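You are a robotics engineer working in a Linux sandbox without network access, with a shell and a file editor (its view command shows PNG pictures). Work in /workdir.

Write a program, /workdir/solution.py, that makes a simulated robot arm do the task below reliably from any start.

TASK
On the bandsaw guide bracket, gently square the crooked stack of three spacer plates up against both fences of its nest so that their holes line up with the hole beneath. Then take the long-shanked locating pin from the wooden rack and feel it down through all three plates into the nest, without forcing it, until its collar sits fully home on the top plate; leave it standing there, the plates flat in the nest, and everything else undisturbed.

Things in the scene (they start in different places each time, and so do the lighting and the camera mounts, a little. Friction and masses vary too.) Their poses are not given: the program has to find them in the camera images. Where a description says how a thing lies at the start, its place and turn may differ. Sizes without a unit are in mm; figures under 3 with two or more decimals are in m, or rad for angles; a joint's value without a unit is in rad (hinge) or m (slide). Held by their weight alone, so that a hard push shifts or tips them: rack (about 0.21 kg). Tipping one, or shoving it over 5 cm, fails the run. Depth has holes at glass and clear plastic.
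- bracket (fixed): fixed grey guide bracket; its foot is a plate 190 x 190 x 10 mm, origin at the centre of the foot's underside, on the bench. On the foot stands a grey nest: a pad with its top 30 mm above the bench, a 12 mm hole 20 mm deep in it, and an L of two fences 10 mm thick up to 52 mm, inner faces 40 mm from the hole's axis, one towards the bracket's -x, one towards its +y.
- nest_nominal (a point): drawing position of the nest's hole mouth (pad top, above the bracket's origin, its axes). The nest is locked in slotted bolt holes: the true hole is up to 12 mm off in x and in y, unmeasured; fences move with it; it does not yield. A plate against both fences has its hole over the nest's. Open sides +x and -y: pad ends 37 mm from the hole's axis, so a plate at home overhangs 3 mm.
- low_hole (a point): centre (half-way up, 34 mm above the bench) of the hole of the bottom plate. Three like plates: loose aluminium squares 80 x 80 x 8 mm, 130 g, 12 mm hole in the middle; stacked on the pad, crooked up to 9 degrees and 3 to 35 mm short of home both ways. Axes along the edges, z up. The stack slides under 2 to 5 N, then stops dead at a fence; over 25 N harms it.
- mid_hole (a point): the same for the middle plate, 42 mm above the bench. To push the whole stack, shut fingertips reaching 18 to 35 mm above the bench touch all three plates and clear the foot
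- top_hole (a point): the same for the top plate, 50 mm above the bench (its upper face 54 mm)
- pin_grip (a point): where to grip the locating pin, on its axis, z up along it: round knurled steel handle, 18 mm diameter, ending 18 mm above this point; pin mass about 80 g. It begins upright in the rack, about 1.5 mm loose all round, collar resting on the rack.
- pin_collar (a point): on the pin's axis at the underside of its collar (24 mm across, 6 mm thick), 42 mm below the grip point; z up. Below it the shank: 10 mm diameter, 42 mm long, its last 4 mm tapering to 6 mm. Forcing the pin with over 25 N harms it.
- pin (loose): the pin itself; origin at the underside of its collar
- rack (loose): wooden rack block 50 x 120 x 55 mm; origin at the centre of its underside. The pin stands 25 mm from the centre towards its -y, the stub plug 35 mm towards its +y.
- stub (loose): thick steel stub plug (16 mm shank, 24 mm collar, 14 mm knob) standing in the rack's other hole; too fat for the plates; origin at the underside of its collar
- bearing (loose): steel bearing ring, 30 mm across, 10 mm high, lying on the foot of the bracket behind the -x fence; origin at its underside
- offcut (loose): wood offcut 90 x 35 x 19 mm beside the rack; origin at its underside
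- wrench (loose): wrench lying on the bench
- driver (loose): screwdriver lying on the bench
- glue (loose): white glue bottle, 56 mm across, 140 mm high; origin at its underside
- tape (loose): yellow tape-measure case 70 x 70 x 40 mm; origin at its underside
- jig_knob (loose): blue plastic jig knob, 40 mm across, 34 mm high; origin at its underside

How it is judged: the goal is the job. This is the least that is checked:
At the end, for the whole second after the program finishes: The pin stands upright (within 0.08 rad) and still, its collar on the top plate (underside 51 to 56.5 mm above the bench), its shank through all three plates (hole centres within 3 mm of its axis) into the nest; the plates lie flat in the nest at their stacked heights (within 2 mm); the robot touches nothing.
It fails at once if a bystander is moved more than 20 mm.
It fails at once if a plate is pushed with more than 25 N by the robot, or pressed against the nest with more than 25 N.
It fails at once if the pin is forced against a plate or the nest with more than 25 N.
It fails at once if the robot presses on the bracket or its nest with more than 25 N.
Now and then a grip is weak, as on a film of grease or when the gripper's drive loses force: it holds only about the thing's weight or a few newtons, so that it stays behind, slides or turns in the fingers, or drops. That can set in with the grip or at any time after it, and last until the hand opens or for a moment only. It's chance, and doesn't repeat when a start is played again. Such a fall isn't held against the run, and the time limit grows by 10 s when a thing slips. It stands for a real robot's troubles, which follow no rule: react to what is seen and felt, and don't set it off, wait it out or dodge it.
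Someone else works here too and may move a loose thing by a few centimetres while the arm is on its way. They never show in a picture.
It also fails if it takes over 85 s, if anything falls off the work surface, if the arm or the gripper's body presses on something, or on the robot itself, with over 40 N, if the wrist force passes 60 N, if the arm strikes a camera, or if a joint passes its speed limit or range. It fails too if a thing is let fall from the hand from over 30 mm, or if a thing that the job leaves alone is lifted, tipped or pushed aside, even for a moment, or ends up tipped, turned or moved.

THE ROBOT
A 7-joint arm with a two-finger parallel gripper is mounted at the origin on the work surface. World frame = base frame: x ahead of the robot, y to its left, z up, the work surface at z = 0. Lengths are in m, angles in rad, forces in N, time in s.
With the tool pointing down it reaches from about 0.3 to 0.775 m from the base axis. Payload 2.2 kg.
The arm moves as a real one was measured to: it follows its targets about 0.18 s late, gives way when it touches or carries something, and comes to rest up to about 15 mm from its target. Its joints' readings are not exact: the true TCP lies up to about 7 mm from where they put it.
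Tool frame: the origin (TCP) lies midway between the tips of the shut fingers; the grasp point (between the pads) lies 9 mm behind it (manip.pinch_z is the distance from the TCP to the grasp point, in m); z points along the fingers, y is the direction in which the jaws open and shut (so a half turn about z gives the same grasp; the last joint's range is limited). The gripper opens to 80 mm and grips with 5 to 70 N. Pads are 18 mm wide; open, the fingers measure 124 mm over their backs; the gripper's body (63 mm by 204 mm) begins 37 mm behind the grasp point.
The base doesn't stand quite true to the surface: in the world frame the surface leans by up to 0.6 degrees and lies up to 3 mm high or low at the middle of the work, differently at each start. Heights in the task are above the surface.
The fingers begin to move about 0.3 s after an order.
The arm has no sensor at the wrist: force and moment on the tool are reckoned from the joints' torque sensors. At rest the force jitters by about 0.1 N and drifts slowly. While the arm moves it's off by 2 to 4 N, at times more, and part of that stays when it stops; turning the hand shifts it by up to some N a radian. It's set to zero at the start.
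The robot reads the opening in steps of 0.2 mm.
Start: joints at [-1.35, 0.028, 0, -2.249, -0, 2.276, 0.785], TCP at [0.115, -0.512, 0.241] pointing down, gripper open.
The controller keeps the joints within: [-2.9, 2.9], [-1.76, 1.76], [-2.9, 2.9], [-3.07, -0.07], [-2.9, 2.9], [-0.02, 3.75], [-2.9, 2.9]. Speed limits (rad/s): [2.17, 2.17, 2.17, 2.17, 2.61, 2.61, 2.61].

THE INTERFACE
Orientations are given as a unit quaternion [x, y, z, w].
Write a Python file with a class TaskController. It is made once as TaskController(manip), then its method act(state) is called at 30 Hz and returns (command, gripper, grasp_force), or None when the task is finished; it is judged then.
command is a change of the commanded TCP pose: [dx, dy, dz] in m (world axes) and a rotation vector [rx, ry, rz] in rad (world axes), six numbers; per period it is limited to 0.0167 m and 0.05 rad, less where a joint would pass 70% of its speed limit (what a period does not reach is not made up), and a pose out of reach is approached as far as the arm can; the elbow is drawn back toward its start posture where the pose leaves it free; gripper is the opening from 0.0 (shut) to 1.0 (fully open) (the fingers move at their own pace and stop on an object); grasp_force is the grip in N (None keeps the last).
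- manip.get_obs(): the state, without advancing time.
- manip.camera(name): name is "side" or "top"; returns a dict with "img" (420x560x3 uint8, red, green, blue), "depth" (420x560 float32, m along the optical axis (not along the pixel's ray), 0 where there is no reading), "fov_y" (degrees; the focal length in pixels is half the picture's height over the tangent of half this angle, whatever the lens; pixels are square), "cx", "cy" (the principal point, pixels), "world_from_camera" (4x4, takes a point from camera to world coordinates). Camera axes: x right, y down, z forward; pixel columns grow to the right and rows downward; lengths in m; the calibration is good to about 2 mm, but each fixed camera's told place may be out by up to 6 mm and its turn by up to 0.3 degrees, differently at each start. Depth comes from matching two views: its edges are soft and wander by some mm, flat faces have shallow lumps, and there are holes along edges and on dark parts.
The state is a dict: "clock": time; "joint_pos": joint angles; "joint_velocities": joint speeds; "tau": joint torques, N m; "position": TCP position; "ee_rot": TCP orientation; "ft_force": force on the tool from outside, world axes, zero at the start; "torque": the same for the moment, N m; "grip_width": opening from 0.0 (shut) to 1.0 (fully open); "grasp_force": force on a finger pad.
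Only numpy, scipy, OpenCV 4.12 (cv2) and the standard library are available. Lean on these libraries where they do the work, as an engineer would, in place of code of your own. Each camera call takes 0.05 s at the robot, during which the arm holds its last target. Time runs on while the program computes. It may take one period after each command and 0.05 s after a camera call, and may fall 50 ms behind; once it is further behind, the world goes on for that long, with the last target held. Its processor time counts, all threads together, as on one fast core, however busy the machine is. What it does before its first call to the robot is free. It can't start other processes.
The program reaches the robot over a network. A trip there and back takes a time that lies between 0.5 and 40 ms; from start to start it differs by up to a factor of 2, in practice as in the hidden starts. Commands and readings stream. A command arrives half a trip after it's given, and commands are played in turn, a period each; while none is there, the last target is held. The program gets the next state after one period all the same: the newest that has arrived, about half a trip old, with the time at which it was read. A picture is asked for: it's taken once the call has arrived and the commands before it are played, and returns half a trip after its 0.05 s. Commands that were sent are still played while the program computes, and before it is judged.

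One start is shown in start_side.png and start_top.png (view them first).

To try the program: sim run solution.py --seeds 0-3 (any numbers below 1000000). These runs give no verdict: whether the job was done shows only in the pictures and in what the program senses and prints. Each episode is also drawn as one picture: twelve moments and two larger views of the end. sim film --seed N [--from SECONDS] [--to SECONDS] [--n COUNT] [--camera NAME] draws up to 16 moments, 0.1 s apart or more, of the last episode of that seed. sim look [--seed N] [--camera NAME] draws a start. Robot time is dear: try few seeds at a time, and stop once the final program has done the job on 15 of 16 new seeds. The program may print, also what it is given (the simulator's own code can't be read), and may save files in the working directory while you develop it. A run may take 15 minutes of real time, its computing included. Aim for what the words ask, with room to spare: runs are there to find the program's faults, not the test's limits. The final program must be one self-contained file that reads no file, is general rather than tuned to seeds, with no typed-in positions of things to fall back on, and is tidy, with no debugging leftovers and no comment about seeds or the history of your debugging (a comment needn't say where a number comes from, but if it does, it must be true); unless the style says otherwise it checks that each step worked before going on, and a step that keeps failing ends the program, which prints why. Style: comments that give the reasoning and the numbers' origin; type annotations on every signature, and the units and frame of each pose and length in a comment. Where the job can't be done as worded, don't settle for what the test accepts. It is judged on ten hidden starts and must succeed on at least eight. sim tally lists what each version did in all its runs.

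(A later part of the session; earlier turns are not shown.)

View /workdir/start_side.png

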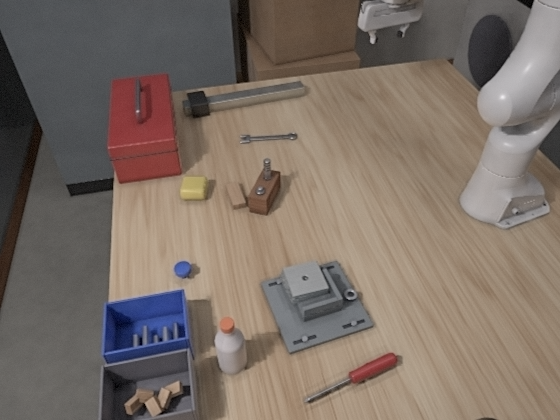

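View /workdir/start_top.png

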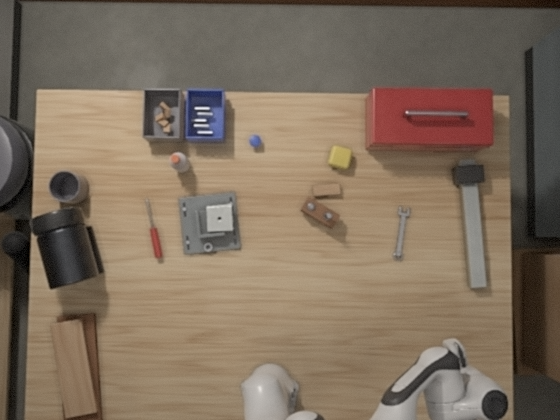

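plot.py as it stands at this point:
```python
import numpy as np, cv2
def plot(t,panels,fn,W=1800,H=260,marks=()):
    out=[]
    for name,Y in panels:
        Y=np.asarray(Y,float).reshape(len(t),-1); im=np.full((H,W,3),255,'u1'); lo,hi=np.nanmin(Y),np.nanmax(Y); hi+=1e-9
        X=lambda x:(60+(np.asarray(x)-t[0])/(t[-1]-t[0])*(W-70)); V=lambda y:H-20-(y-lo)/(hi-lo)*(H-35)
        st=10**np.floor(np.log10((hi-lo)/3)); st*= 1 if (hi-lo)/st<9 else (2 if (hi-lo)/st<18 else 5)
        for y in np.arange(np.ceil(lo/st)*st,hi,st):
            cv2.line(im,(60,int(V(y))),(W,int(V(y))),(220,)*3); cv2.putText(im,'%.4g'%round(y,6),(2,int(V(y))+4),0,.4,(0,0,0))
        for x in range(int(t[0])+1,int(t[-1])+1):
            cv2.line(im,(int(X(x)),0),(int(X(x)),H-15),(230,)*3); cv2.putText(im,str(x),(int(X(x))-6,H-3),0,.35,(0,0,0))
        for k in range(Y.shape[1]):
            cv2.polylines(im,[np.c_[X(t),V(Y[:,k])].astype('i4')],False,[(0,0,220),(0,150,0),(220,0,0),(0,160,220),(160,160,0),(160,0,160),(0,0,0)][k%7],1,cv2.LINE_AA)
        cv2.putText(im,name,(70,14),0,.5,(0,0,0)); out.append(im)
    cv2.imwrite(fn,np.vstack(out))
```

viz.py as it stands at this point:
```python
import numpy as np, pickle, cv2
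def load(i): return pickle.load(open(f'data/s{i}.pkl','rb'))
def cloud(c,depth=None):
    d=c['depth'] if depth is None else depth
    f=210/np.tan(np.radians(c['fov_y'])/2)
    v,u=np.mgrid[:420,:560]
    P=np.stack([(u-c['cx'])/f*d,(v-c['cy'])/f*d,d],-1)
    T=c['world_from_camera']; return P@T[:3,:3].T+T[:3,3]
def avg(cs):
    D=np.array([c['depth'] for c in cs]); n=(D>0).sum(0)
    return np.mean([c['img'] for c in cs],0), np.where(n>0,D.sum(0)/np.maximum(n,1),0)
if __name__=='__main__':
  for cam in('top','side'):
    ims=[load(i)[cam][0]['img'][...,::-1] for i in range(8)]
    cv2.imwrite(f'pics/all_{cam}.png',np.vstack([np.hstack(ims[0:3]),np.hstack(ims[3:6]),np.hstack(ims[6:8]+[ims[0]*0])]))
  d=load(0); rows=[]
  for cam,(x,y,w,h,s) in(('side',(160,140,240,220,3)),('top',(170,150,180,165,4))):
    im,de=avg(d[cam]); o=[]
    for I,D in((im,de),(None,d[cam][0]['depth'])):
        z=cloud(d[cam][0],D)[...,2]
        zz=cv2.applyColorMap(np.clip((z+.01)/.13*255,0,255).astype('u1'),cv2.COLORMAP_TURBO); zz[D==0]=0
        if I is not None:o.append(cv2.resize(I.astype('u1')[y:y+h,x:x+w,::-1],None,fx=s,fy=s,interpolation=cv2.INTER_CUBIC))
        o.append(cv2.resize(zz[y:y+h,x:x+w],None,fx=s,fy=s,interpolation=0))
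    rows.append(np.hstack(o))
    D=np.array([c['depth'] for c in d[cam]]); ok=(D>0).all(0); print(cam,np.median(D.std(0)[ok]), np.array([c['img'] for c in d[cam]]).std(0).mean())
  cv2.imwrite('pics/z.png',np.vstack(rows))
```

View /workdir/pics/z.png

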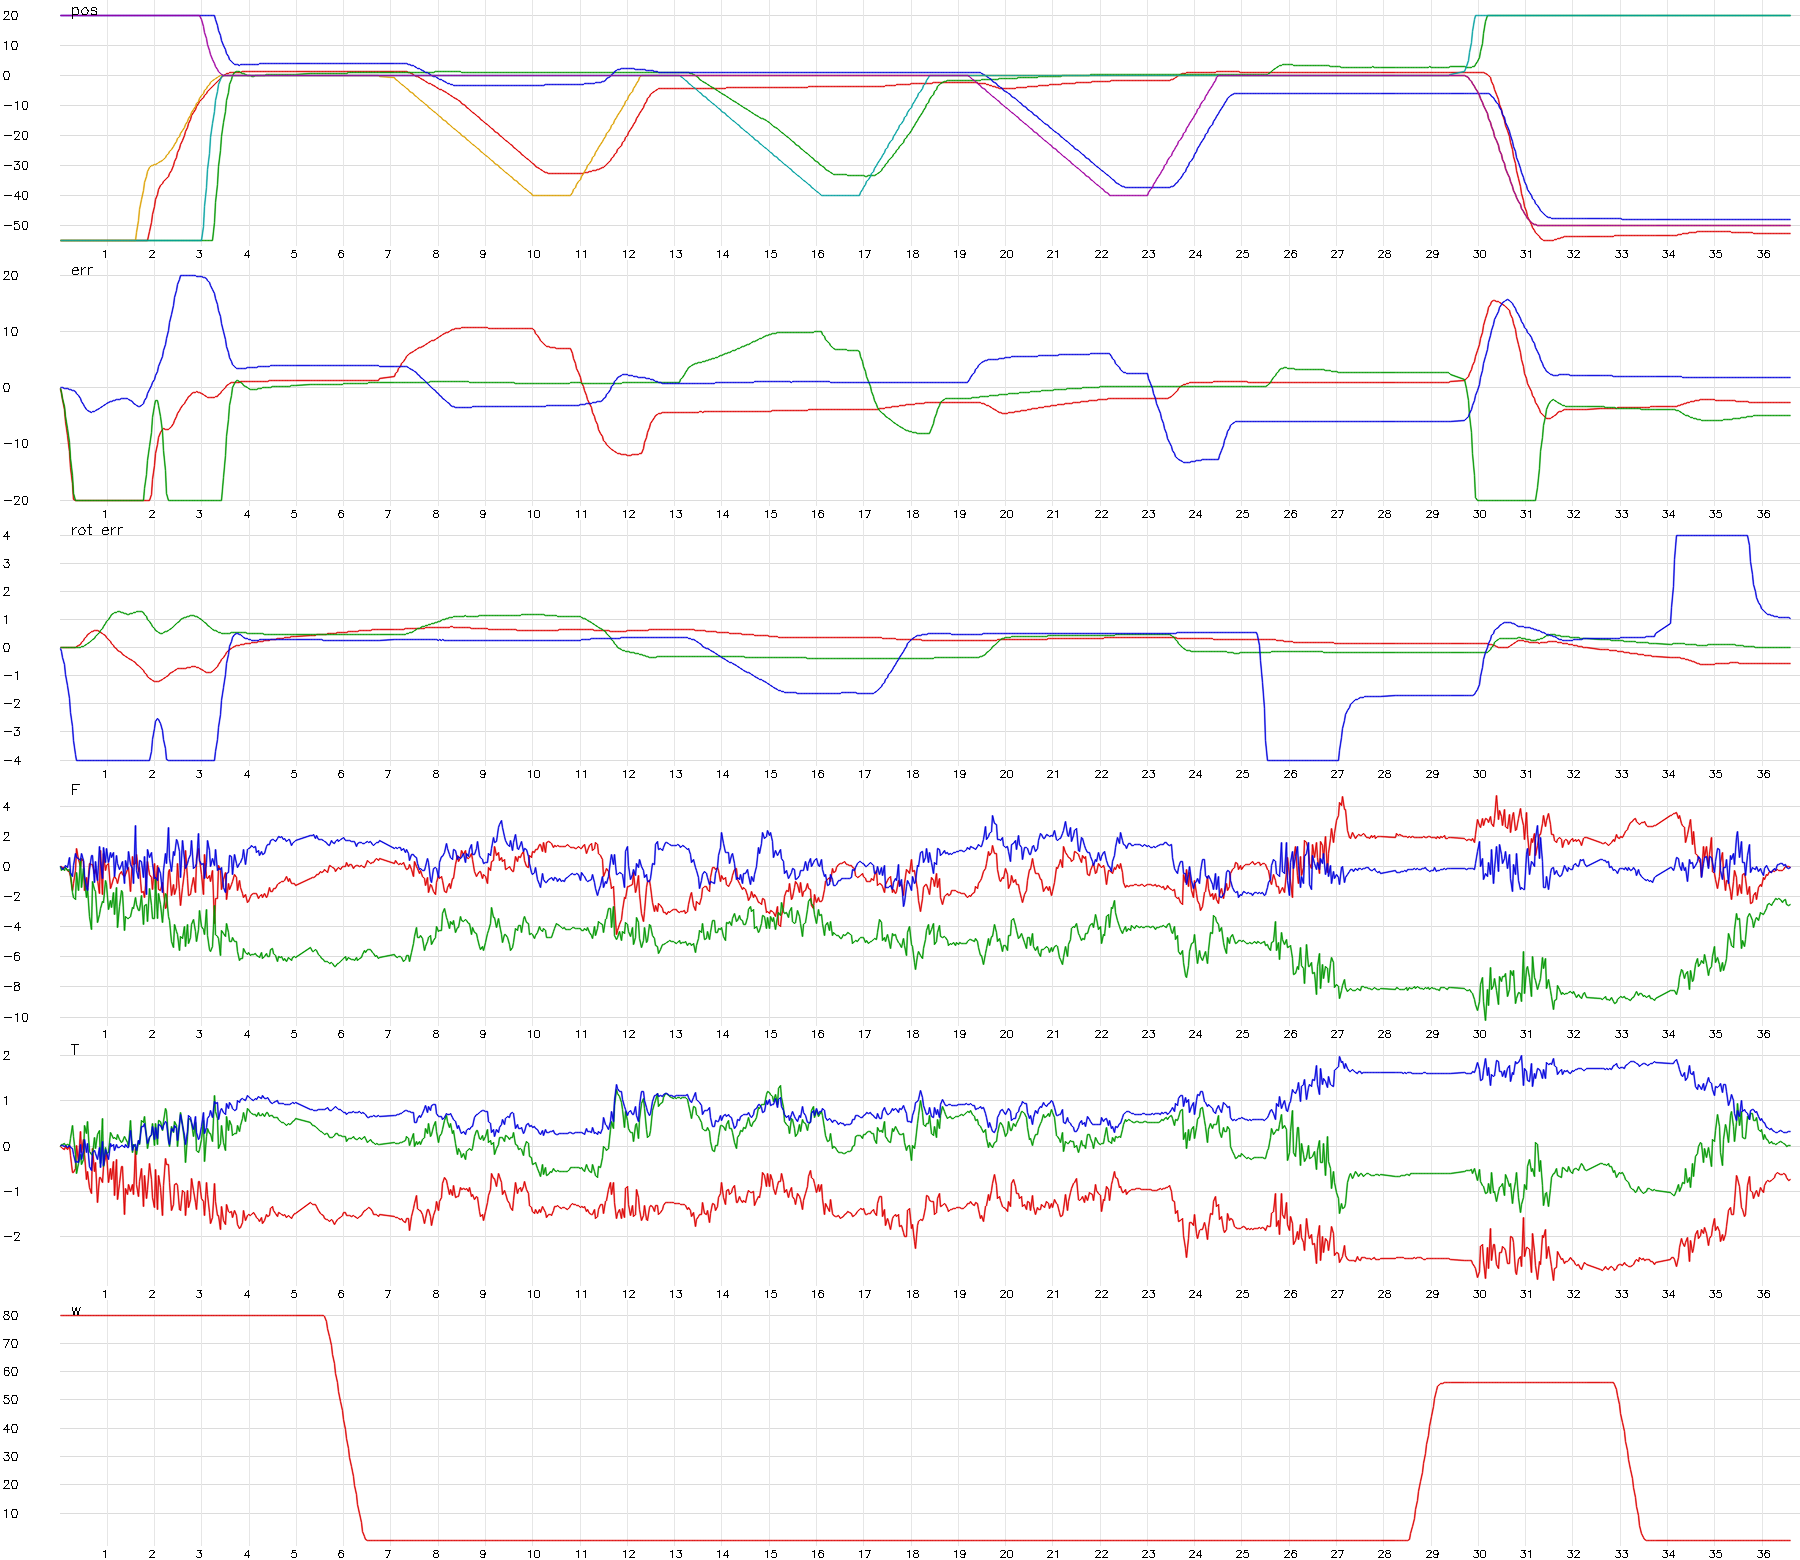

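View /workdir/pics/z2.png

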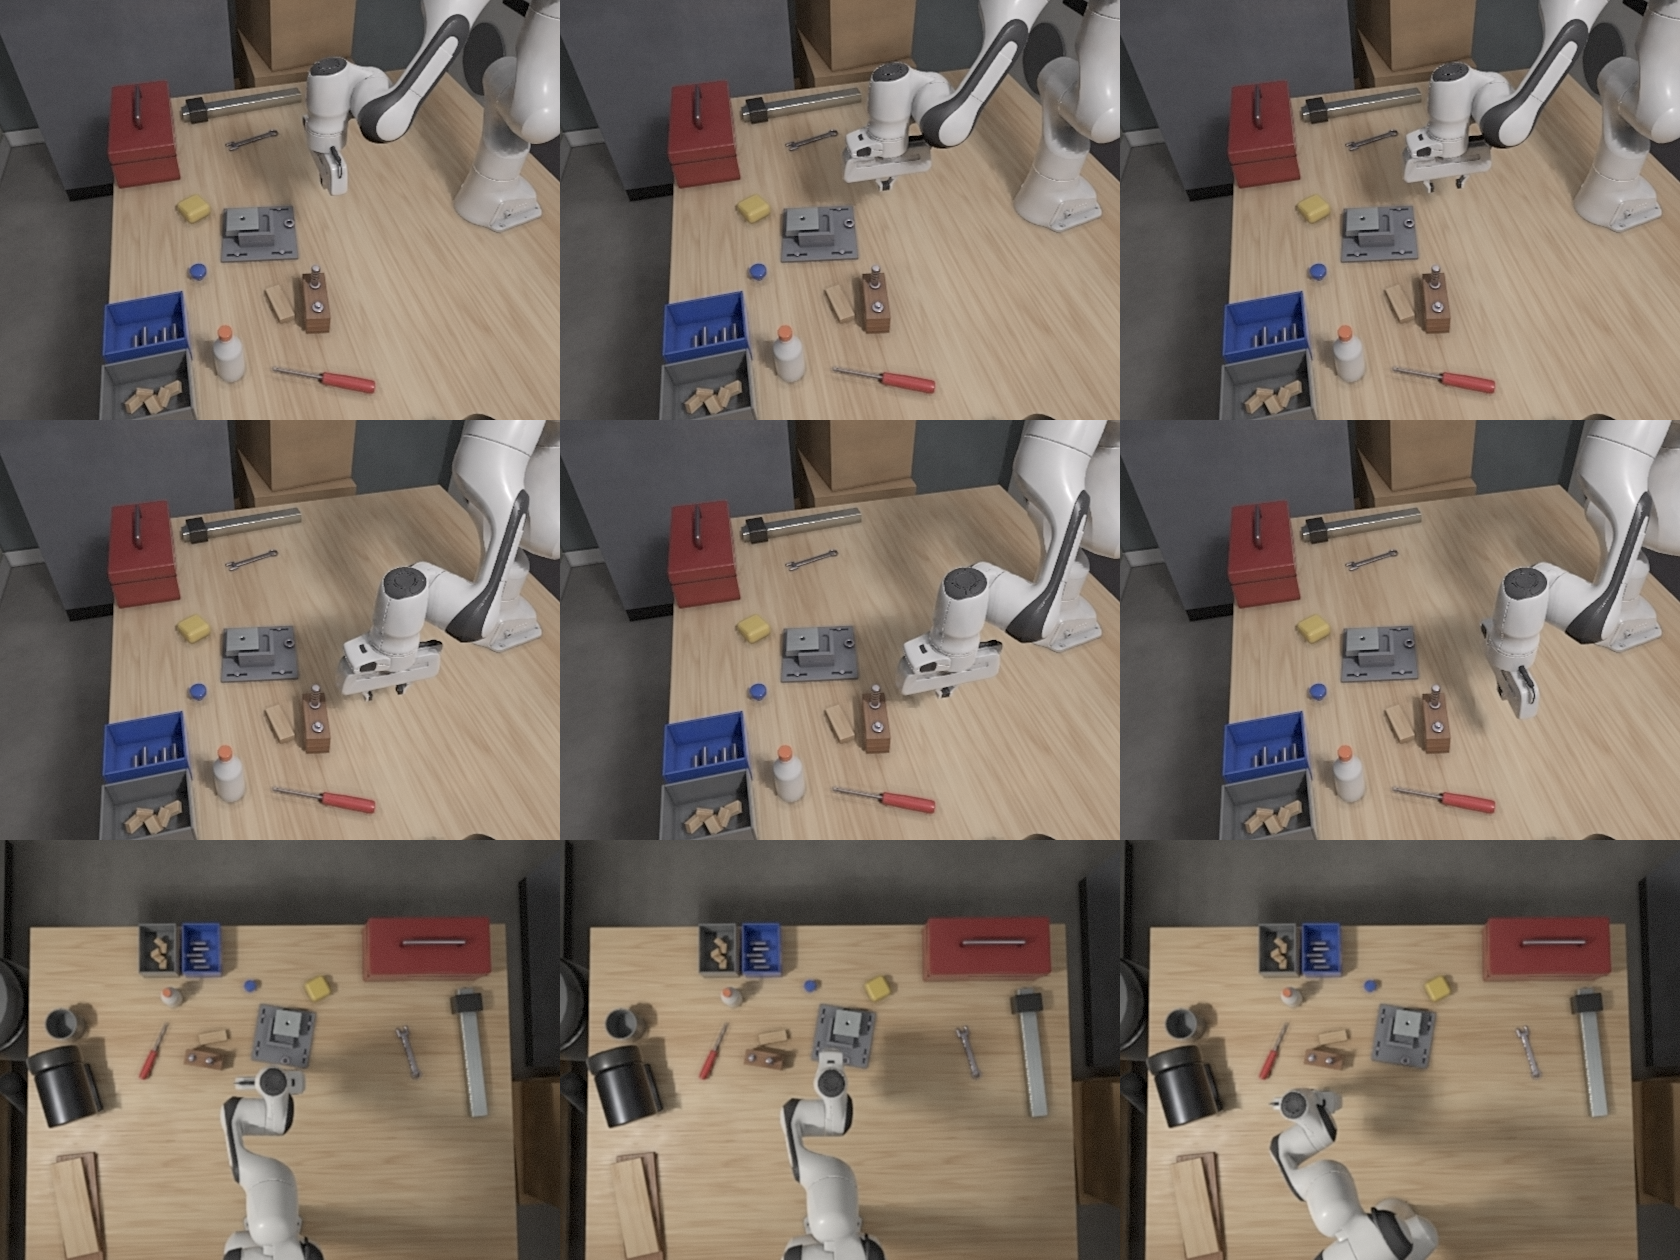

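```bash
cd /workdir; cat > kin.py <<'E'
import numpy as np
from scipy.spatial.transform import Rotation as R
DH=[(0,.333,0),(0,0,-np.pi/2),(0,.316,np.pi/2),(.0825,0,np.pi/2),(-.0825,.384,-np.pi/2),(0,0,np.pi/2),(.088,0,np.pi/2)]
def fk(q,L=.107+.1034+.0088):
    T=np.eye(4);Z=[];O=[]
    for (a,d,al),t in zip(DH,q):
        ca,sa,c,s=np.cos(al),np.sin(al),np.cos(t),np.sin(t)
        T=T@np.array([[c,-s,0,a],[s*ca,c*ca,-sa,-d*sa],[s*sa,c*sa,ca,d*ca],[0,0,0,1]]);Z.append(T[:3,2]);O.append(T[:3,3])
    p=T[:3,3]+L*T[:3,2]; Z=np.array(Z);O=np.array(O)
    return p,T[:3,:3]@R.from_euler('z',-np.pi/4).as_matrix(),np.vstack([np.cross(Z,p-O).T,Z.T])
E
cat > a2.py <<'E'
import pickle; from plot import *; from kin import *
L,pics=pickle.load(open('data/dyn.pkl','rb')); g=lambda k:np.array([l[k] for l in L]); t=g('clock'); Q=g('joint_pos')
for i in (0,200,900):
    p,r,J=fk(Q[i]); print(p-L[i]['position'],(R.from_matrix(r)*R.from_quat(L[i]['ee_rot']).inv()).as_rotvec())
print(np.diff(t)[:30].round(4))
qc=Q[0].copy();q0=qc.copy();QC=[];TA=[]
for l in L:
    for it in range(3):
        p,r,J=fk(qc); e=np.r_[l['cp']-p,(R.from_quat(l['cr'])*R.from_matrix(r).inv()).as_rotvec()]
        Ja=np.vstack([J,np.eye(7)[2]]); qc=qc+np.linalg.solve(Ja,np.r_[e,l['joint_pos'][2]-qc[2]])
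    QC.append(qc)
QC=np.array(QC); D=np.clip(QC-Q,-.05,.05)
plot(t,[('q3,q5',Q[:,[2,4]]),('dq 2 4 6',D[:,[1,3,5]]),('v 2 4 6',np.clip(g('joint_velocities')[:,[1,3,5]],-.1,.1)),('dq 1 3 5 7',D[:,[0,2,4,6]]),('v 1 3 5 7',np.clip(g('joint_velocities')[:,[0,2,4,6]],-.1,.1)),('q1,q7',Q[:,[0,6]])],'pics/z.png')
E
python3 a2.py
```

View /workdir/pics/z.png

```text
[-5.13478149e-16 -1.11022302e-16 -2.77555756e-17] [-4.28388144e-10  1.87623299e-09  1.15670498e-06]
[-5.55111512e-17 -6.69278001e-16 -2.77555756e-17] [ 9.56186269e-09 -1.31185596e-08  1.15659266e-06]
[ 2.77555756e-16 -6.10622664e-16  0.00000000e+00] [ 5.55137233e-09 -3.75906047e-09  1.15668715e-06]
[0.025  0.0333 0.0334 0.0333 0.0333 0.0334 0.0333 0.0333 0.0334 0.0333
 0.0333 0.0334 0.0333 0.0333 0.0334 0.0333 0.0333 0.0334 0.0333 0.0333
 0.0334 0.0333 0.0333 0.0334 0.0333 0.0333 0.0334 0.0333 0.0333 0.0334]
```

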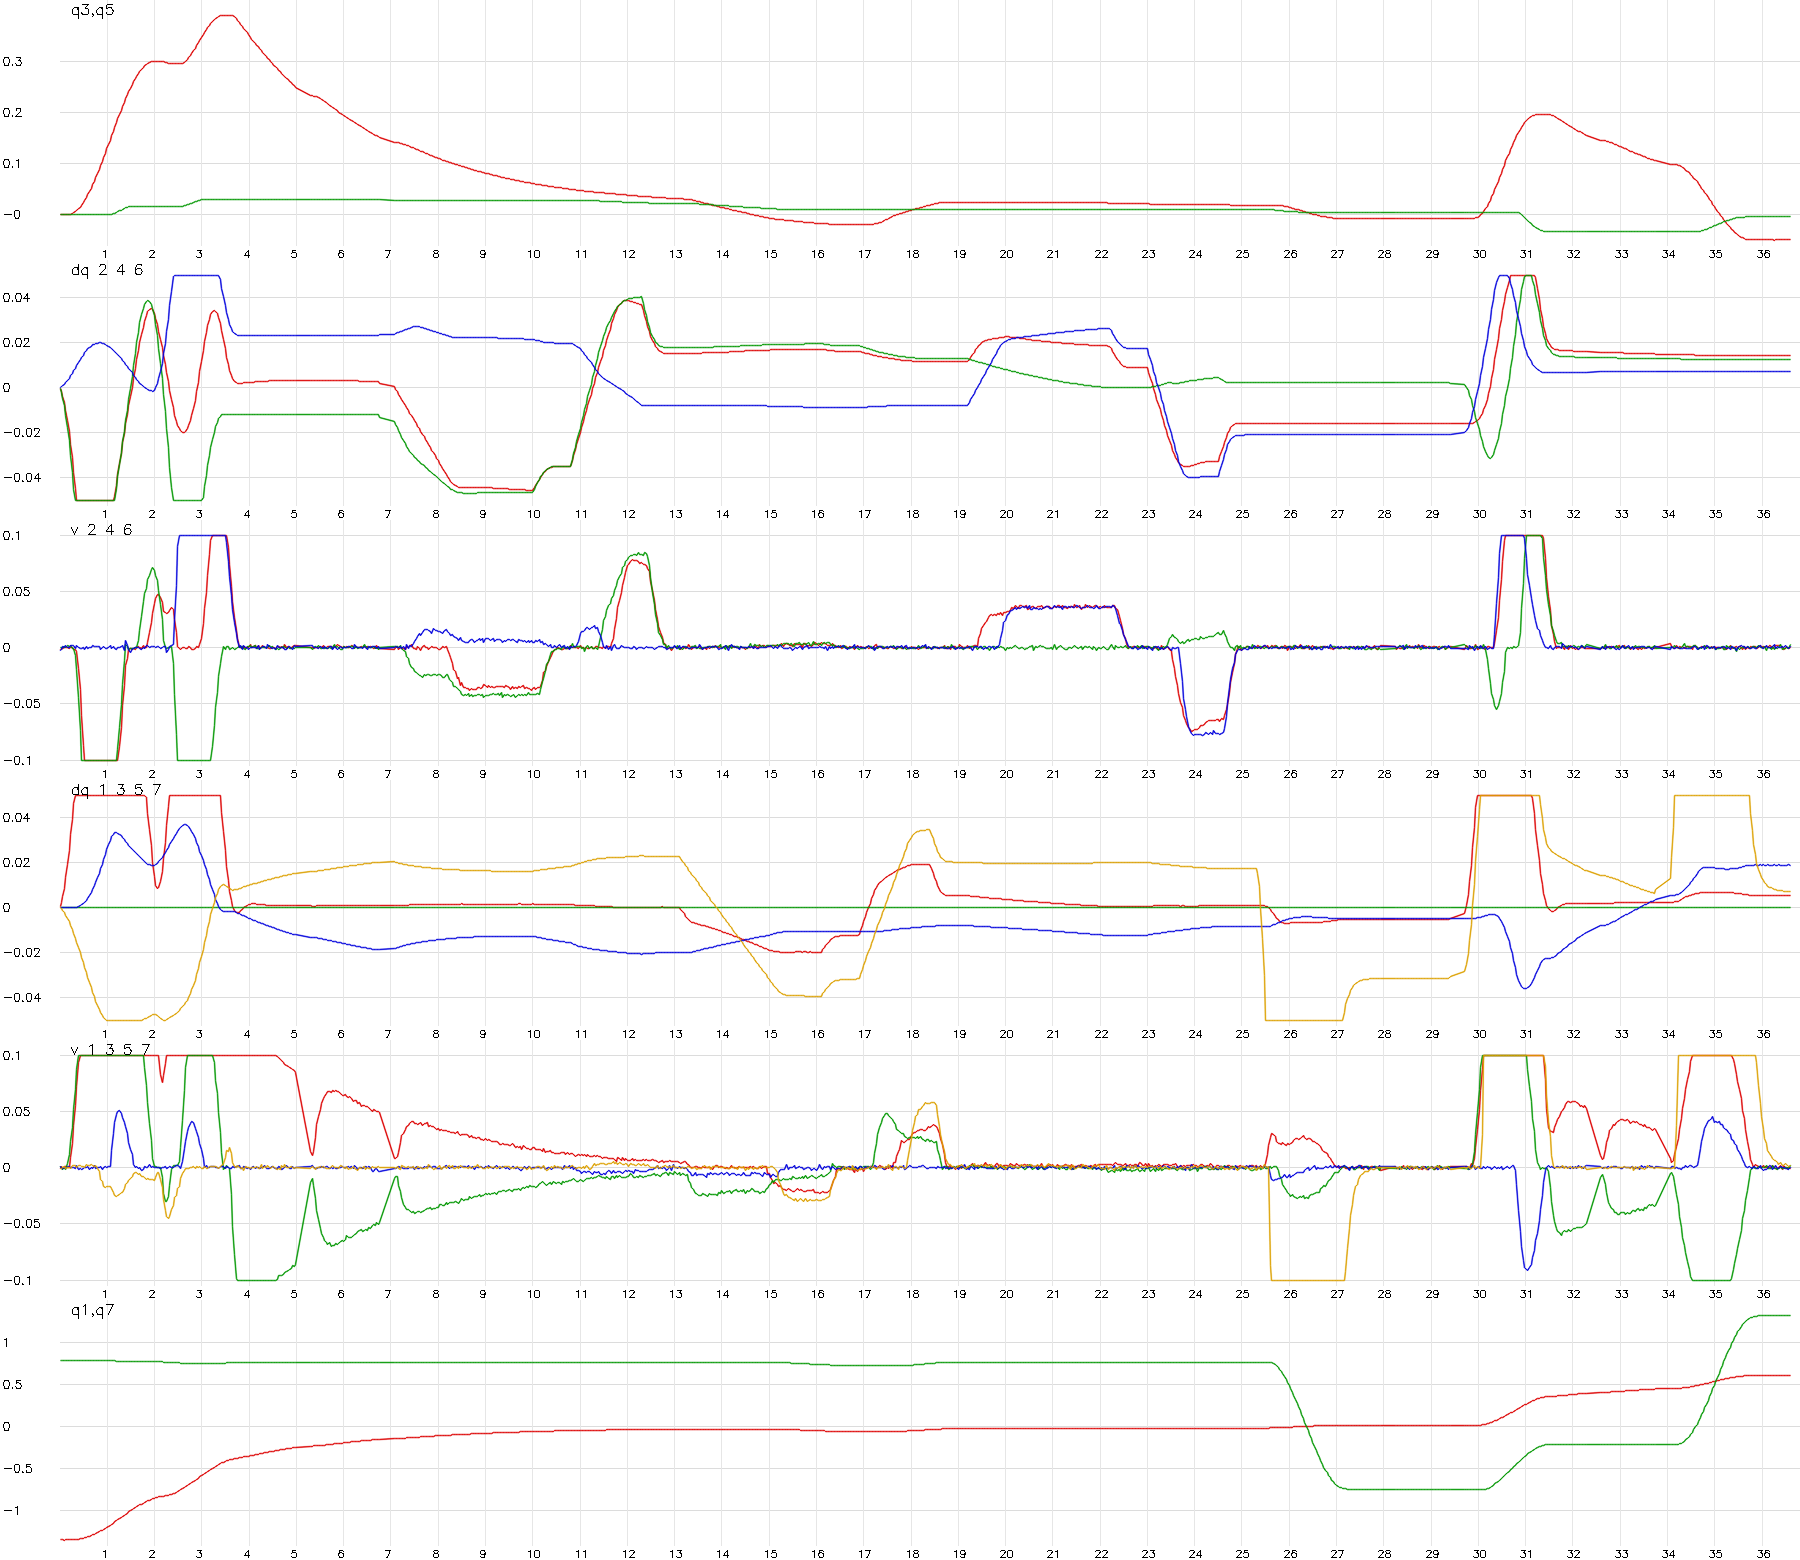

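```bash
cd /workdir; cat > p1_head.py <<'E'
"""Square three spacer plates in their nest, then seat the locating pin through them.

Method
  1. Find the bracket, the stack and the rack in the two fixed cameras.
  2. Straddle the stack's free corner with the open fingers, one finger on each open side,
     and press towards each fence in turn until the stack moves no more. Where the fingers
     stop gives the hole's place in the arm's own readings, which the cameras cannot do to
     the 3 mm that the pin's taper catches.
  3. Pinch the pin once, let go, and grip it a quarter turn on. That centres it in the hand
     both ways.
  4. Lower it under force control until the collar seats, let go, and check by camera.

Units are m, rad, N and s throughout, unless a comment says otherwise. Frames:
  world    the arm's base frame, as the joint readings give it.
  bench    world x and y as one camera tells them, and height above the bench plane as that
           same camera sees it. This takes out the camera's own error in height and lean.
  bracket  the bracket's axes; fences towards -x and +y.
  tool     origin at the TCP, z along the fingers, y along the jaws' travel.
"""

from __future__ import annotations

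from collections import deque
from dataclasses import dataclass
from typing import Any, Callable, Generator, Sequence

import cv2
import numpy as np
from scipy import ndimage, optimize
from scipy.spatial.transform import Rotation

Array = np.ndarray
Steps = Generator[None, None, Any]  # a routine that yields once per control period

DT = 1 / 30  # s, control period
UP = np.array([0.0, 0.0, 1.0])  # world

# Sizes from the task's description, m. Heights are above the bench.
FOOT_SIZE = (0.190, 0.190, 0.010)
PAD_TOP, PAD_REACH = 0.030, 0.037
FENCE_TOP, FENCE_THICKNESS = 0.052, 0.010
NEST_PLAY = 0.012  # the hole is this far at most from the foot's centre, each way
PLATE_HALF, STACK_TOP, HOLE_RADIUS = 0.040, 0.054, 0.006
RACK_SIZE = (0.050, 0.120, 0.055)
PIN_IN_RACK = np.array([0.0, -0.025])  # rack frame
SHANK_LENGTH, SHANK_RADIUS = 0.042, 0.005
COLLAR_THICKNESS, COLLAR_RADIUS = 0.006, 0.012
HANDLE_TOP, HANDLE_RADIUS = 0.060, 0.009  # top is measured from the collar's underside
GRIP_ABOVE_COLLAR = 0.042
MAX_OPENING, PAD_HALF_WIDTH = 0.080, 0.009
BODY_HALF = np.array([0.0315, 0.102])  # gripper body, tool x and y
BODY_BEHIND_TCP = 0.046  # 37 mm behind the grasp point, which is 9 mm behind the TCP


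class StepFailed(Exception):
    """A step did not work and retrying did not help; the message says why."""


def turn(yaw: float) -> Array:
    """2x2 rotation by yaw (rad); its columns are the turned frame's x and y axes."""
    return np.array([[np.cos(yaw), -np.sin(yaw)], [np.sin(yaw), np.cos(yaw)]])


def at_height(xy: Array, z: float) -> Array:
    """Append the height z (m) to one or many xy points (m, any frame)."""
    xy = np.asarray(xy, float)
    return np.concatenate([xy, np.full(xy.shape[:-1] + (1,), z)], axis=-1)


def limited(vector: Array, length: float) -> Array:
    """The vector, shortened to the given length (same unit) if it is longer."""
    return vector * min(1.0, length / max(float(np.linalg.norm(vector)), 1e-12))


E
cat > p2_vision.py <<'E'
# ------------------------------------------------------------------------------ perception


class View:
    """A few frames of one camera, averaged, with its geometry in the bench frame."""

    def __init__(self, frames: Sequence[dict], plane: Array | None = None) -> None:
        """plane: bench as world z = a x + b y + c (m); fitted to the depth if not given."""
        first = frames[0]
        rows, cols = first["depth"].shape
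        self.focal = rows / 2 / np.tan(np.radians(first["fov_y"]) / 2)  # px
        self.principal = np.array([first["cx"], first["cy"]])  # px
        self.axes = first["world_from_camera"][:3, :3]
        self.origin = first["world_from_camera"][:3, 3]  # m, world

        depths = np.array([frame["depth"] for frame in frames])
        count = (depths > 0).sum(axis=0)
        depth = np.where(count > 0, depths.sum(axis=0) / np.maximum(count, 1), np.nan)
        v, u = np.mgrid[:rows, :cols]
        rays = np.dstack([(u - first["cx"]) / self.focal, (v - first["cy"]) / self.focal, np.ones_like(depth)])
        self.points = (rays * depth[..., None]) @ self.axes.T + self.origin
        self.plane = self._fit_bench(self.points) if plane is None else plane
        self.points[..., 2] -= self._bench_z(self.points)  # m, bench frame; NaN without depth

        # Colour ratios hardly change in shadow. Measured (R-B)/sum: bench wood 0.13 to 0.2,
        # metal within 0.04 of zero. Measured (R-G)/sum: bench 0.04 to 0.08, rack 0.13 to 0.18.
        rgb = np.mean([frame["img"] for frame in frames], axis=0, dtype=np.float32)
        self.brightness = rgb.sum(axis=2) + 1
        self.grey = np.clip((0.12 - np.abs(rgb[..., 0] - rgb[..., 2]) / self.brightness) / 0.08, 0, 1)
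        self.brown = np.clip(((rgb[..., 0] - rgb[..., 1]) / self.brightness - 0.07) / 0.07, 0, 1)

    @staticmethod
    def _fit_bench(points: Array) -> Array:
        """Plane (a, b, c) through the world points (m) that lie near z = 0 within reach."""
        near = points[::4, ::4].reshape(-1, 3)
        near = near[in_reach(near) & (np.abs(near[:, 2]) < 0.03)]
        design = at_height(near[:, :2], 1.0)
        keep = np.ones(len(near), bool)
        for tolerance in (0.015, 0.010, 0.007, 0.007):  # m, down to the size of the depth's lumps
            plane = np.linalg.lstsq(design[keep], near[keep, 2], rcond=None)[0]
            keep = np.abs(design @ plane - near[:, 2]) < tolerance
        return plane

    def _bench_z(self, points: Array) -> Array:
        """World z (m) of the bench under the given points (m, world x and y)."""
        return points[..., :2] @ self.plane[:2] + self.plane[2]

    def project(self, points: Array) -> Array:
        """Pixels (column, row) of points (m, bench frame)."""
        local = (points + self._bench_z(points)[..., None] * UP - self.origin) @ self.axes
        return local[..., :2] / local[..., 2:] * self.focal + self.principal

    def sample(self, image: Array, points: Array) -> Array:
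        """The image's values where points (m, bench frame) appear."""
        return bilinear(image, self.project(points))


def bilinear(image: Array, pixels: Array) -> Array:
    """The image's values at fractional pixels (column, row)."""
    return ndimage.map_coordinates(image, [pixels[..., 1], pixels[..., 0]], order=1, mode="nearest")


def in_reach(points: Array) -> Array:
    """Which points (m, world or bench) lie ahead of the robot within its downward reach."""
    radius = np.hypot(points[..., 0], points[..., 1])
    return (points[..., 0] > 0.2) & (radius > 0.27) & (radius < 0.79)


def grid(half: float, step: float) -> Array:
    """Square grid of xy offsets (m), indexed [ix, iy], out to +-half."""
    count = round(half / step)
    ticks = np.arange(-count, count + 1) * step
    return np.stack(np.meshgrid(ticks, ticks, indexing="ij"), axis=-1)


def peak(score: Array) -> tuple[int, ...]:
    """Index of the largest value."""
    return np.unravel_index(np.argmax(score), score.shape)


def box_outline_score(view: View, image: Array, size: Sequence[float], pose: Array) -> float:
    """Mean step in the image from outside to inside the outline of a box on the bench.

    size is in m; pose is x, y (m, bench frame) and yaw (rad). A perfect match scores 1.
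    """
    corners = np.array([[-1, -1], [-1, 1], [1, 1], [1, -1]]) * np.array(size[:2]) / 2 @ turn(pose[2]).T + pose[:2]
    pixels = view.project(np.vstack([at_height(corners, 0.0), at_height(corners, size[2])]))
    hull = pixels[cv2.convexHull(pixels.astype(np.float32), returnPoints=False)[:, 0]]
    sides = np.roll(hull, -1, axis=0) - hull
    lengths = np.linalg.norm(sides, axis=1)
    inward = np.column_stack([-sides[:, 1], sides[:, 0]]) / np.maximum(lengths, 1e-6)[:, None]
    edge = hull[:, None] + np.linspace(0.04, 0.96, 16)[:, None] * sides[:, None]
    across = np.array([0.7, 1.5, 2.5])[:, None, None, None] * inward[:, None]  # px
    step = bilinear(image, edge + across) - bilinear(image, edge - across)
    return float(np.average(step.mean(axis=(0, 2)), weights=lengths))


def fit_box(view: View, image: Array, size: Sequence[float], guesses: Sequence[Array]) -> tuple[Array, float]:
    """Refine the best of the guessed poses (x, y in m, bench frame; yaw); return it and its score."""
    def cost(pose: Array) -> float:
        return -box_outline_score(view, image, size, pose)

    start = min(guesses, key=cost)
    simplex = start + np.vstack([np.zeros(3), np.diag([0.005, 0.005, 0.06])])
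    fit = optimize.minimize(cost, start, method="Nelder-Mead",
                            options={"initial_simplex": simplex, "xatol": 2e-4, "fatol": 1e-3})
    return fit.x, -fit.fun


def densest(points: Array, window: float) -> Array:
    """Centre (xy, m) of the square window (m) that holds the most of the points (m, bench)."""
    cell = 0.004  # m, about one pixel of the top camera
    low = points[:, :2].min(axis=0) - window
    bins = [np.arange(a, b + window, cell) for a, b in zip(low, points[:, :2].max(axis=0))]
    counts = np.histogram2d(points[:, 0], points[:, 1], bins)[0]
    smooth = ndimage.gaussian_filter(ndimage.uniform_filter(counts, round(window / cell) | 1), 2)
    return low + (np.array(peak(smooth)) + 0.5) * cell


def find_foot(top: View) -> Array:
    """Pose of the bracket's foot (x, y in m, bench frame; yaw only up to a quarter turn)."""
    height = top.points[..., 2]
    metal = top.points[(top.grey > 0.6) & in_reach(top.points) & (height > -0.01) & (height < 0.07)]
    if len(metal) < 1000:  # the foot alone covers some 3000 pixels
        raise StepFailed("the bracket is not in the top picture")
    centre = densest(metal, FOOT_SIZE[0])
    guesses = [np.append(centre + shift, yaw) for shift in grid(0.008, 0.008).reshape(-1, 2)
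               for yaw in np.radians(np.arange(-45, 45, 5))]
    pose, score = fit_box(top, top.grey, FOOT_SIZE, guesses)
    if score < 0.4:
        raise StepFailed(f"the bracket's outline matches poorly ({score:.2f})")
    return pose


def find_hole(view: View, around: Array, reach: float) -> tuple[Array, float]:
    """The top plate's hole (xy, m, bench frame) within reach (m) of around, and its contrast.

    The hole is a small spot, dark or glinting, in the middle of an evenly bright patch.
    """
    cell, margin = 0.001, 0.026  # m; the patch is kept well inside the 80 mm plate
    spots = around + grid(reach + margin, cell)
    image = view.sample(view.brightness, at_height(spots, STACK_TOP))
    radius = np.linalg.norm(grid(margin, cell), axis=-1)
    disc, ring = radius <= HOLE_RADIUS, (radius > 0.011) & (radius <= margin)

    def mean(values: Array, mask: Array) -> Array:
        return cv2.filter2D(values, -1, (mask / mask.sum()).astype(np.float32))

    level = mean(image, ring)
    ring_spread = np.sqrt(np.maximum(mean(image**2, ring) - level**2, 0))
    disc_spread = mean(np.abs(image - level), disc)
    inner = (slice(round(margin / cell), -round(margin / cell)),) * 2
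    score = (disc_spread / (ring_spread + 0.03 * level))[inner]
    best = peak(score)
    return spots[inner][best], float(score[best])


def find_nest(top: View, foot: Array, stack: Array) -> tuple[Array, float]:
    """The nest's hole (xy, m, bench frame) and the bracket's full yaw (rad).

    Matches the heights of pad and fences, leaving out the stack (centre xy, m, bench frame),
    for each of the four ways that the square foot may be turned.
    """
    cell, half = 0.002, 0.066  # m
    height = np.nan_to_num(top.points[..., 2], nan=PAD_TOP)
    x, y = np.moveaxis(grid(half, cell), -1, 0)
    back = PLATE_HALF + FENCE_THICKNESS
    pad = (x > -back) & (x < PAD_REACH) & (y > -PAD_REACH) & (y < back)
    fences = pad & ((x < -PLATE_HALF) | (y > PLATE_HALF))
    model = np.select([fences, pad], [FENCE_TOP, PAD_TOP], FOOT_SIZE[2])
    shifts = grid(NEST_PLAY + 0.002, cell).reshape(-1, 2)
    fits = []
    for yaw in foot[2] + np.array([0, 1, -1, 2]) * np.pi / 2:
        for shift in shifts:
            hole = foot[:2] + turn(yaw) @ shift
            short = (stack - hole) @ turn(yaw)  # bracket frame
            if short[0] < -0.004 or short[1] > 0.004:  # the stack would be inside a fence
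                continue
            covered = np.maximum(np.abs(x - short[0]), np.abs(y - short[1])) < PLATE_HALF
            expected = cv2.GaussianBlur(np.where(covered, STACK_TOP, model), (0, 0), 0.004 / cell)
            seen = top.sample(height, at_height(hole + np.dstack([x, y])[::2, ::2] @ turn(yaw).T, 0.04))
            fits.append((np.std(seen - expected[::2, ::2]), hole, yaw))
    if not fits:
        raise StepFailed("the stack does not lie in the nest")
    return min(fits, key=lambda fit: fit[0])[1:]


def find_rack(view: View, around: Array | None = None) -> tuple[Array, float]:
    """Pose of the rack (x, y in m, bench frame; yaw only up to a half turn) and its score.

    Looks within 0.16 m of around (xy, m, bench frame) if given, else everywhere within reach.
    """
    on_top = (view.brown > 0.5) & (np.abs(view.points[..., 2] - RACK_SIZE[2]) < 0.012) & in_reach(view.points)
    points = view.points[on_top]
    if around is not None:
        points = points[np.linalg.norm(points[:, :2] - around, axis=1) < 0.16]
    if len(points) < 60:  # its top covers 350 pixels or more
        raise StepFailed("the rack is not in the picture")
    points = points[np.linalg.norm(points[:, :2] - densest(points, 0.08), axis=1) < 0.08, :2]
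    centre, (first, second), degrees = cv2.minAreaRect(points.astype(np.float32))
    yaw = np.radians(degrees + (90 if first > second else 0))
    guesses = [np.append(np.array(centre) + shift, yaw + twist)
               for shift in grid(0.012, 0.006).reshape(-1, 2) for twist in (-0.12, 0.0, 0.12)]
    return fit_box(view, view.brown, RACK_SIZE, guesses)


def standing_height(view: View, xy: Array) -> float:
    """Height (m) of the top of whatever stands within 16 mm of xy (m, bench frame)."""
    near = view.points[np.linalg.norm(view.points[..., :2] - xy, axis=-1) < 0.016, 2]
    near = np.sort(near[near < 0.17])  # the hand, held higher, does not count
    return float(near[-5]) if len(near) >= 5 else 0.0  # fifth highest, against stray readings


E
cat > t1.py <<'E'
exec(open('p1_head.py').read()+open('p2_vision.py').read())
import pickle,time
np.set_printoptions(precision=1,suppress=True)
rows=[]
for i in range(8):
    d=pickle.load(open(f'data/s{i}.pkl','rb')); t=time.process_time()
    top,side=View(d['top'][:3]),View(d['side'][:3]); t1=time.process_time()
    foot=find_foot(top); fs,sc=fit_box(side,side.grey,FOOT_SIZE,[foot+np.append(s,0) for s in grid(.024,.006).reshape(-1,2)]); t2=time.process_time()
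    S,c=find_hole(top,foot[:2],.055); off=fs[:2]-foot[:2]; S2,c2=find_hole(side,S+off,.016); t3=time.process_time()
    H,yaw=find_nest(top,foot,S); t4=time.process_time()
    r,rs=find_rack(top); r2,rs2=find_rack(side,r[:2]); t5=time.process_time()
    print(i,'planes',top.plane*1e3,side.plane*1e3,'off',off*1e3,'dyaw %.2f sc %.2f'%(np.degrees(fs[2]-foot[2]),sc),'hole',(S2-S-off)*1e3,'%.1f %.1f'%(c,c2))
    print('   yaw %.0f'%np.degrees(yaw),'nest',(H-foot[:2])@turn(yaw)*1e3,'short',(S-H)@turn(yaw)*1e3,'rack',(r2[:2]-r[:2]-off)*1e3,'%.1f %.2f %.2f'%(np.degrees(r2[2]-r[2]),rs,rs2),'h',np.array([[standing_height(v,q[:2]+s*turn(q[2])@PIN_IN_RACK) for s in(1,-1)] for v,q in((top,r),(side,r2))]).ravel()*1e3,'t',np.diff([t,t1,t2,t3,t4,t5]).round(2).tolist())
    ims=[]
    for v,fr,o,rr,SS in((top,d['top'],0*off,r,S),(side,d['side'],off,r2,S2)):
        im=cv2.resize(fr[0]['img'][...,::-1],None,fx=4,fy=4,interpolation=cv2.INTER_CUBIC)
        px=lambda P:((v.project(P)+.5)*4-.5).round().astype('i4')
        cv2.polylines(im,[px(at_height(H+o+np.array([[-40,-37],[-40,40],[37,40]])*1e-3@turn(yaw).T,.052))],False,(0,0,255))
        cv2.circle(im,tuple(px(at_height(SS,.054))),10,(0,255,0))
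        cv2.polylines(im,[px(at_height(rr[:2]+np.array([[-25,-60],[-25,60],[25,60],[25,-60]])*1e-3@turn(rr[2]).T,.055))],True,(0,255,0))
        for c in(at_height(H+o,.05),at_height(rr[:2],.06)):
            u,w=px(c); ims.append(im[w-120:w+120,u-120:u+120])
    rows.append(np.hstack(ims))
cv2.imwrite('pics/z.png',np.vstack([np.hstack(rows[k:k+2]) for k in range(0,8,2)]))
E
python3 t1.py
```

View /workdir/pics/z.png

```text
0 planes [-1.1  6.6 -2.4] [-4.6  8.5  0.6] off [-8.8 -6.1] dyaw 0.60 sc 0.46 hole [2. 4.] 7.9 11.6
   yaw -22 nest [10. 14.] short [  8.7 -22.5] rack [1.9 3.4] -0.7 0.44 0.60 h [100.2  62.1 101.4  60.1] t [0.04, 0.05, 0.01, 0.06, 0.05]
1 planes [-10.4   3.1   2.9] [-9.2 -0.7 -2.9] off [  0.5 -25.6] dyaw -0.58 sc 0.32 hole [1. 6.] 10.2 5.5
   yaw 20 nest [-12.  10.] short [ 24.  -29.4] rack [-0.4  9.2] 179.1 0.32 0.36 h [ 94.2  60.6  66.  108.4] t [0.04, 0.05, 0.01, 0.06, 0.04]
2 planes [ 6.2  8.7 -1.7] [  7.9   8.6 -10.9] off [-0.2 -0.2] dyaw 0.15 sc 0.51 hole [0. 2.] 6.7 7.4
   yaw -19 nest [6. 6.] short [ 20.9 -23.3] rack [4.6 2.7] -179.3 0.39 0.49 h [ 66.6  98.3 105.3  65.7] t [0.03, 0.05, 0.01, 0.05, 0.05]
Traceback (most recent call last):
  File "/workdir/t1.py", line 11, in <module>
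    r,rs=find_rack(top); r2,rs2=find_rack(side,r[:2]); t5=time.process_time()
         ~~~~~~~~~^^^^^
  File "<string>", line 272, in find_rack
StepFailed: the rack is not in the picture
```

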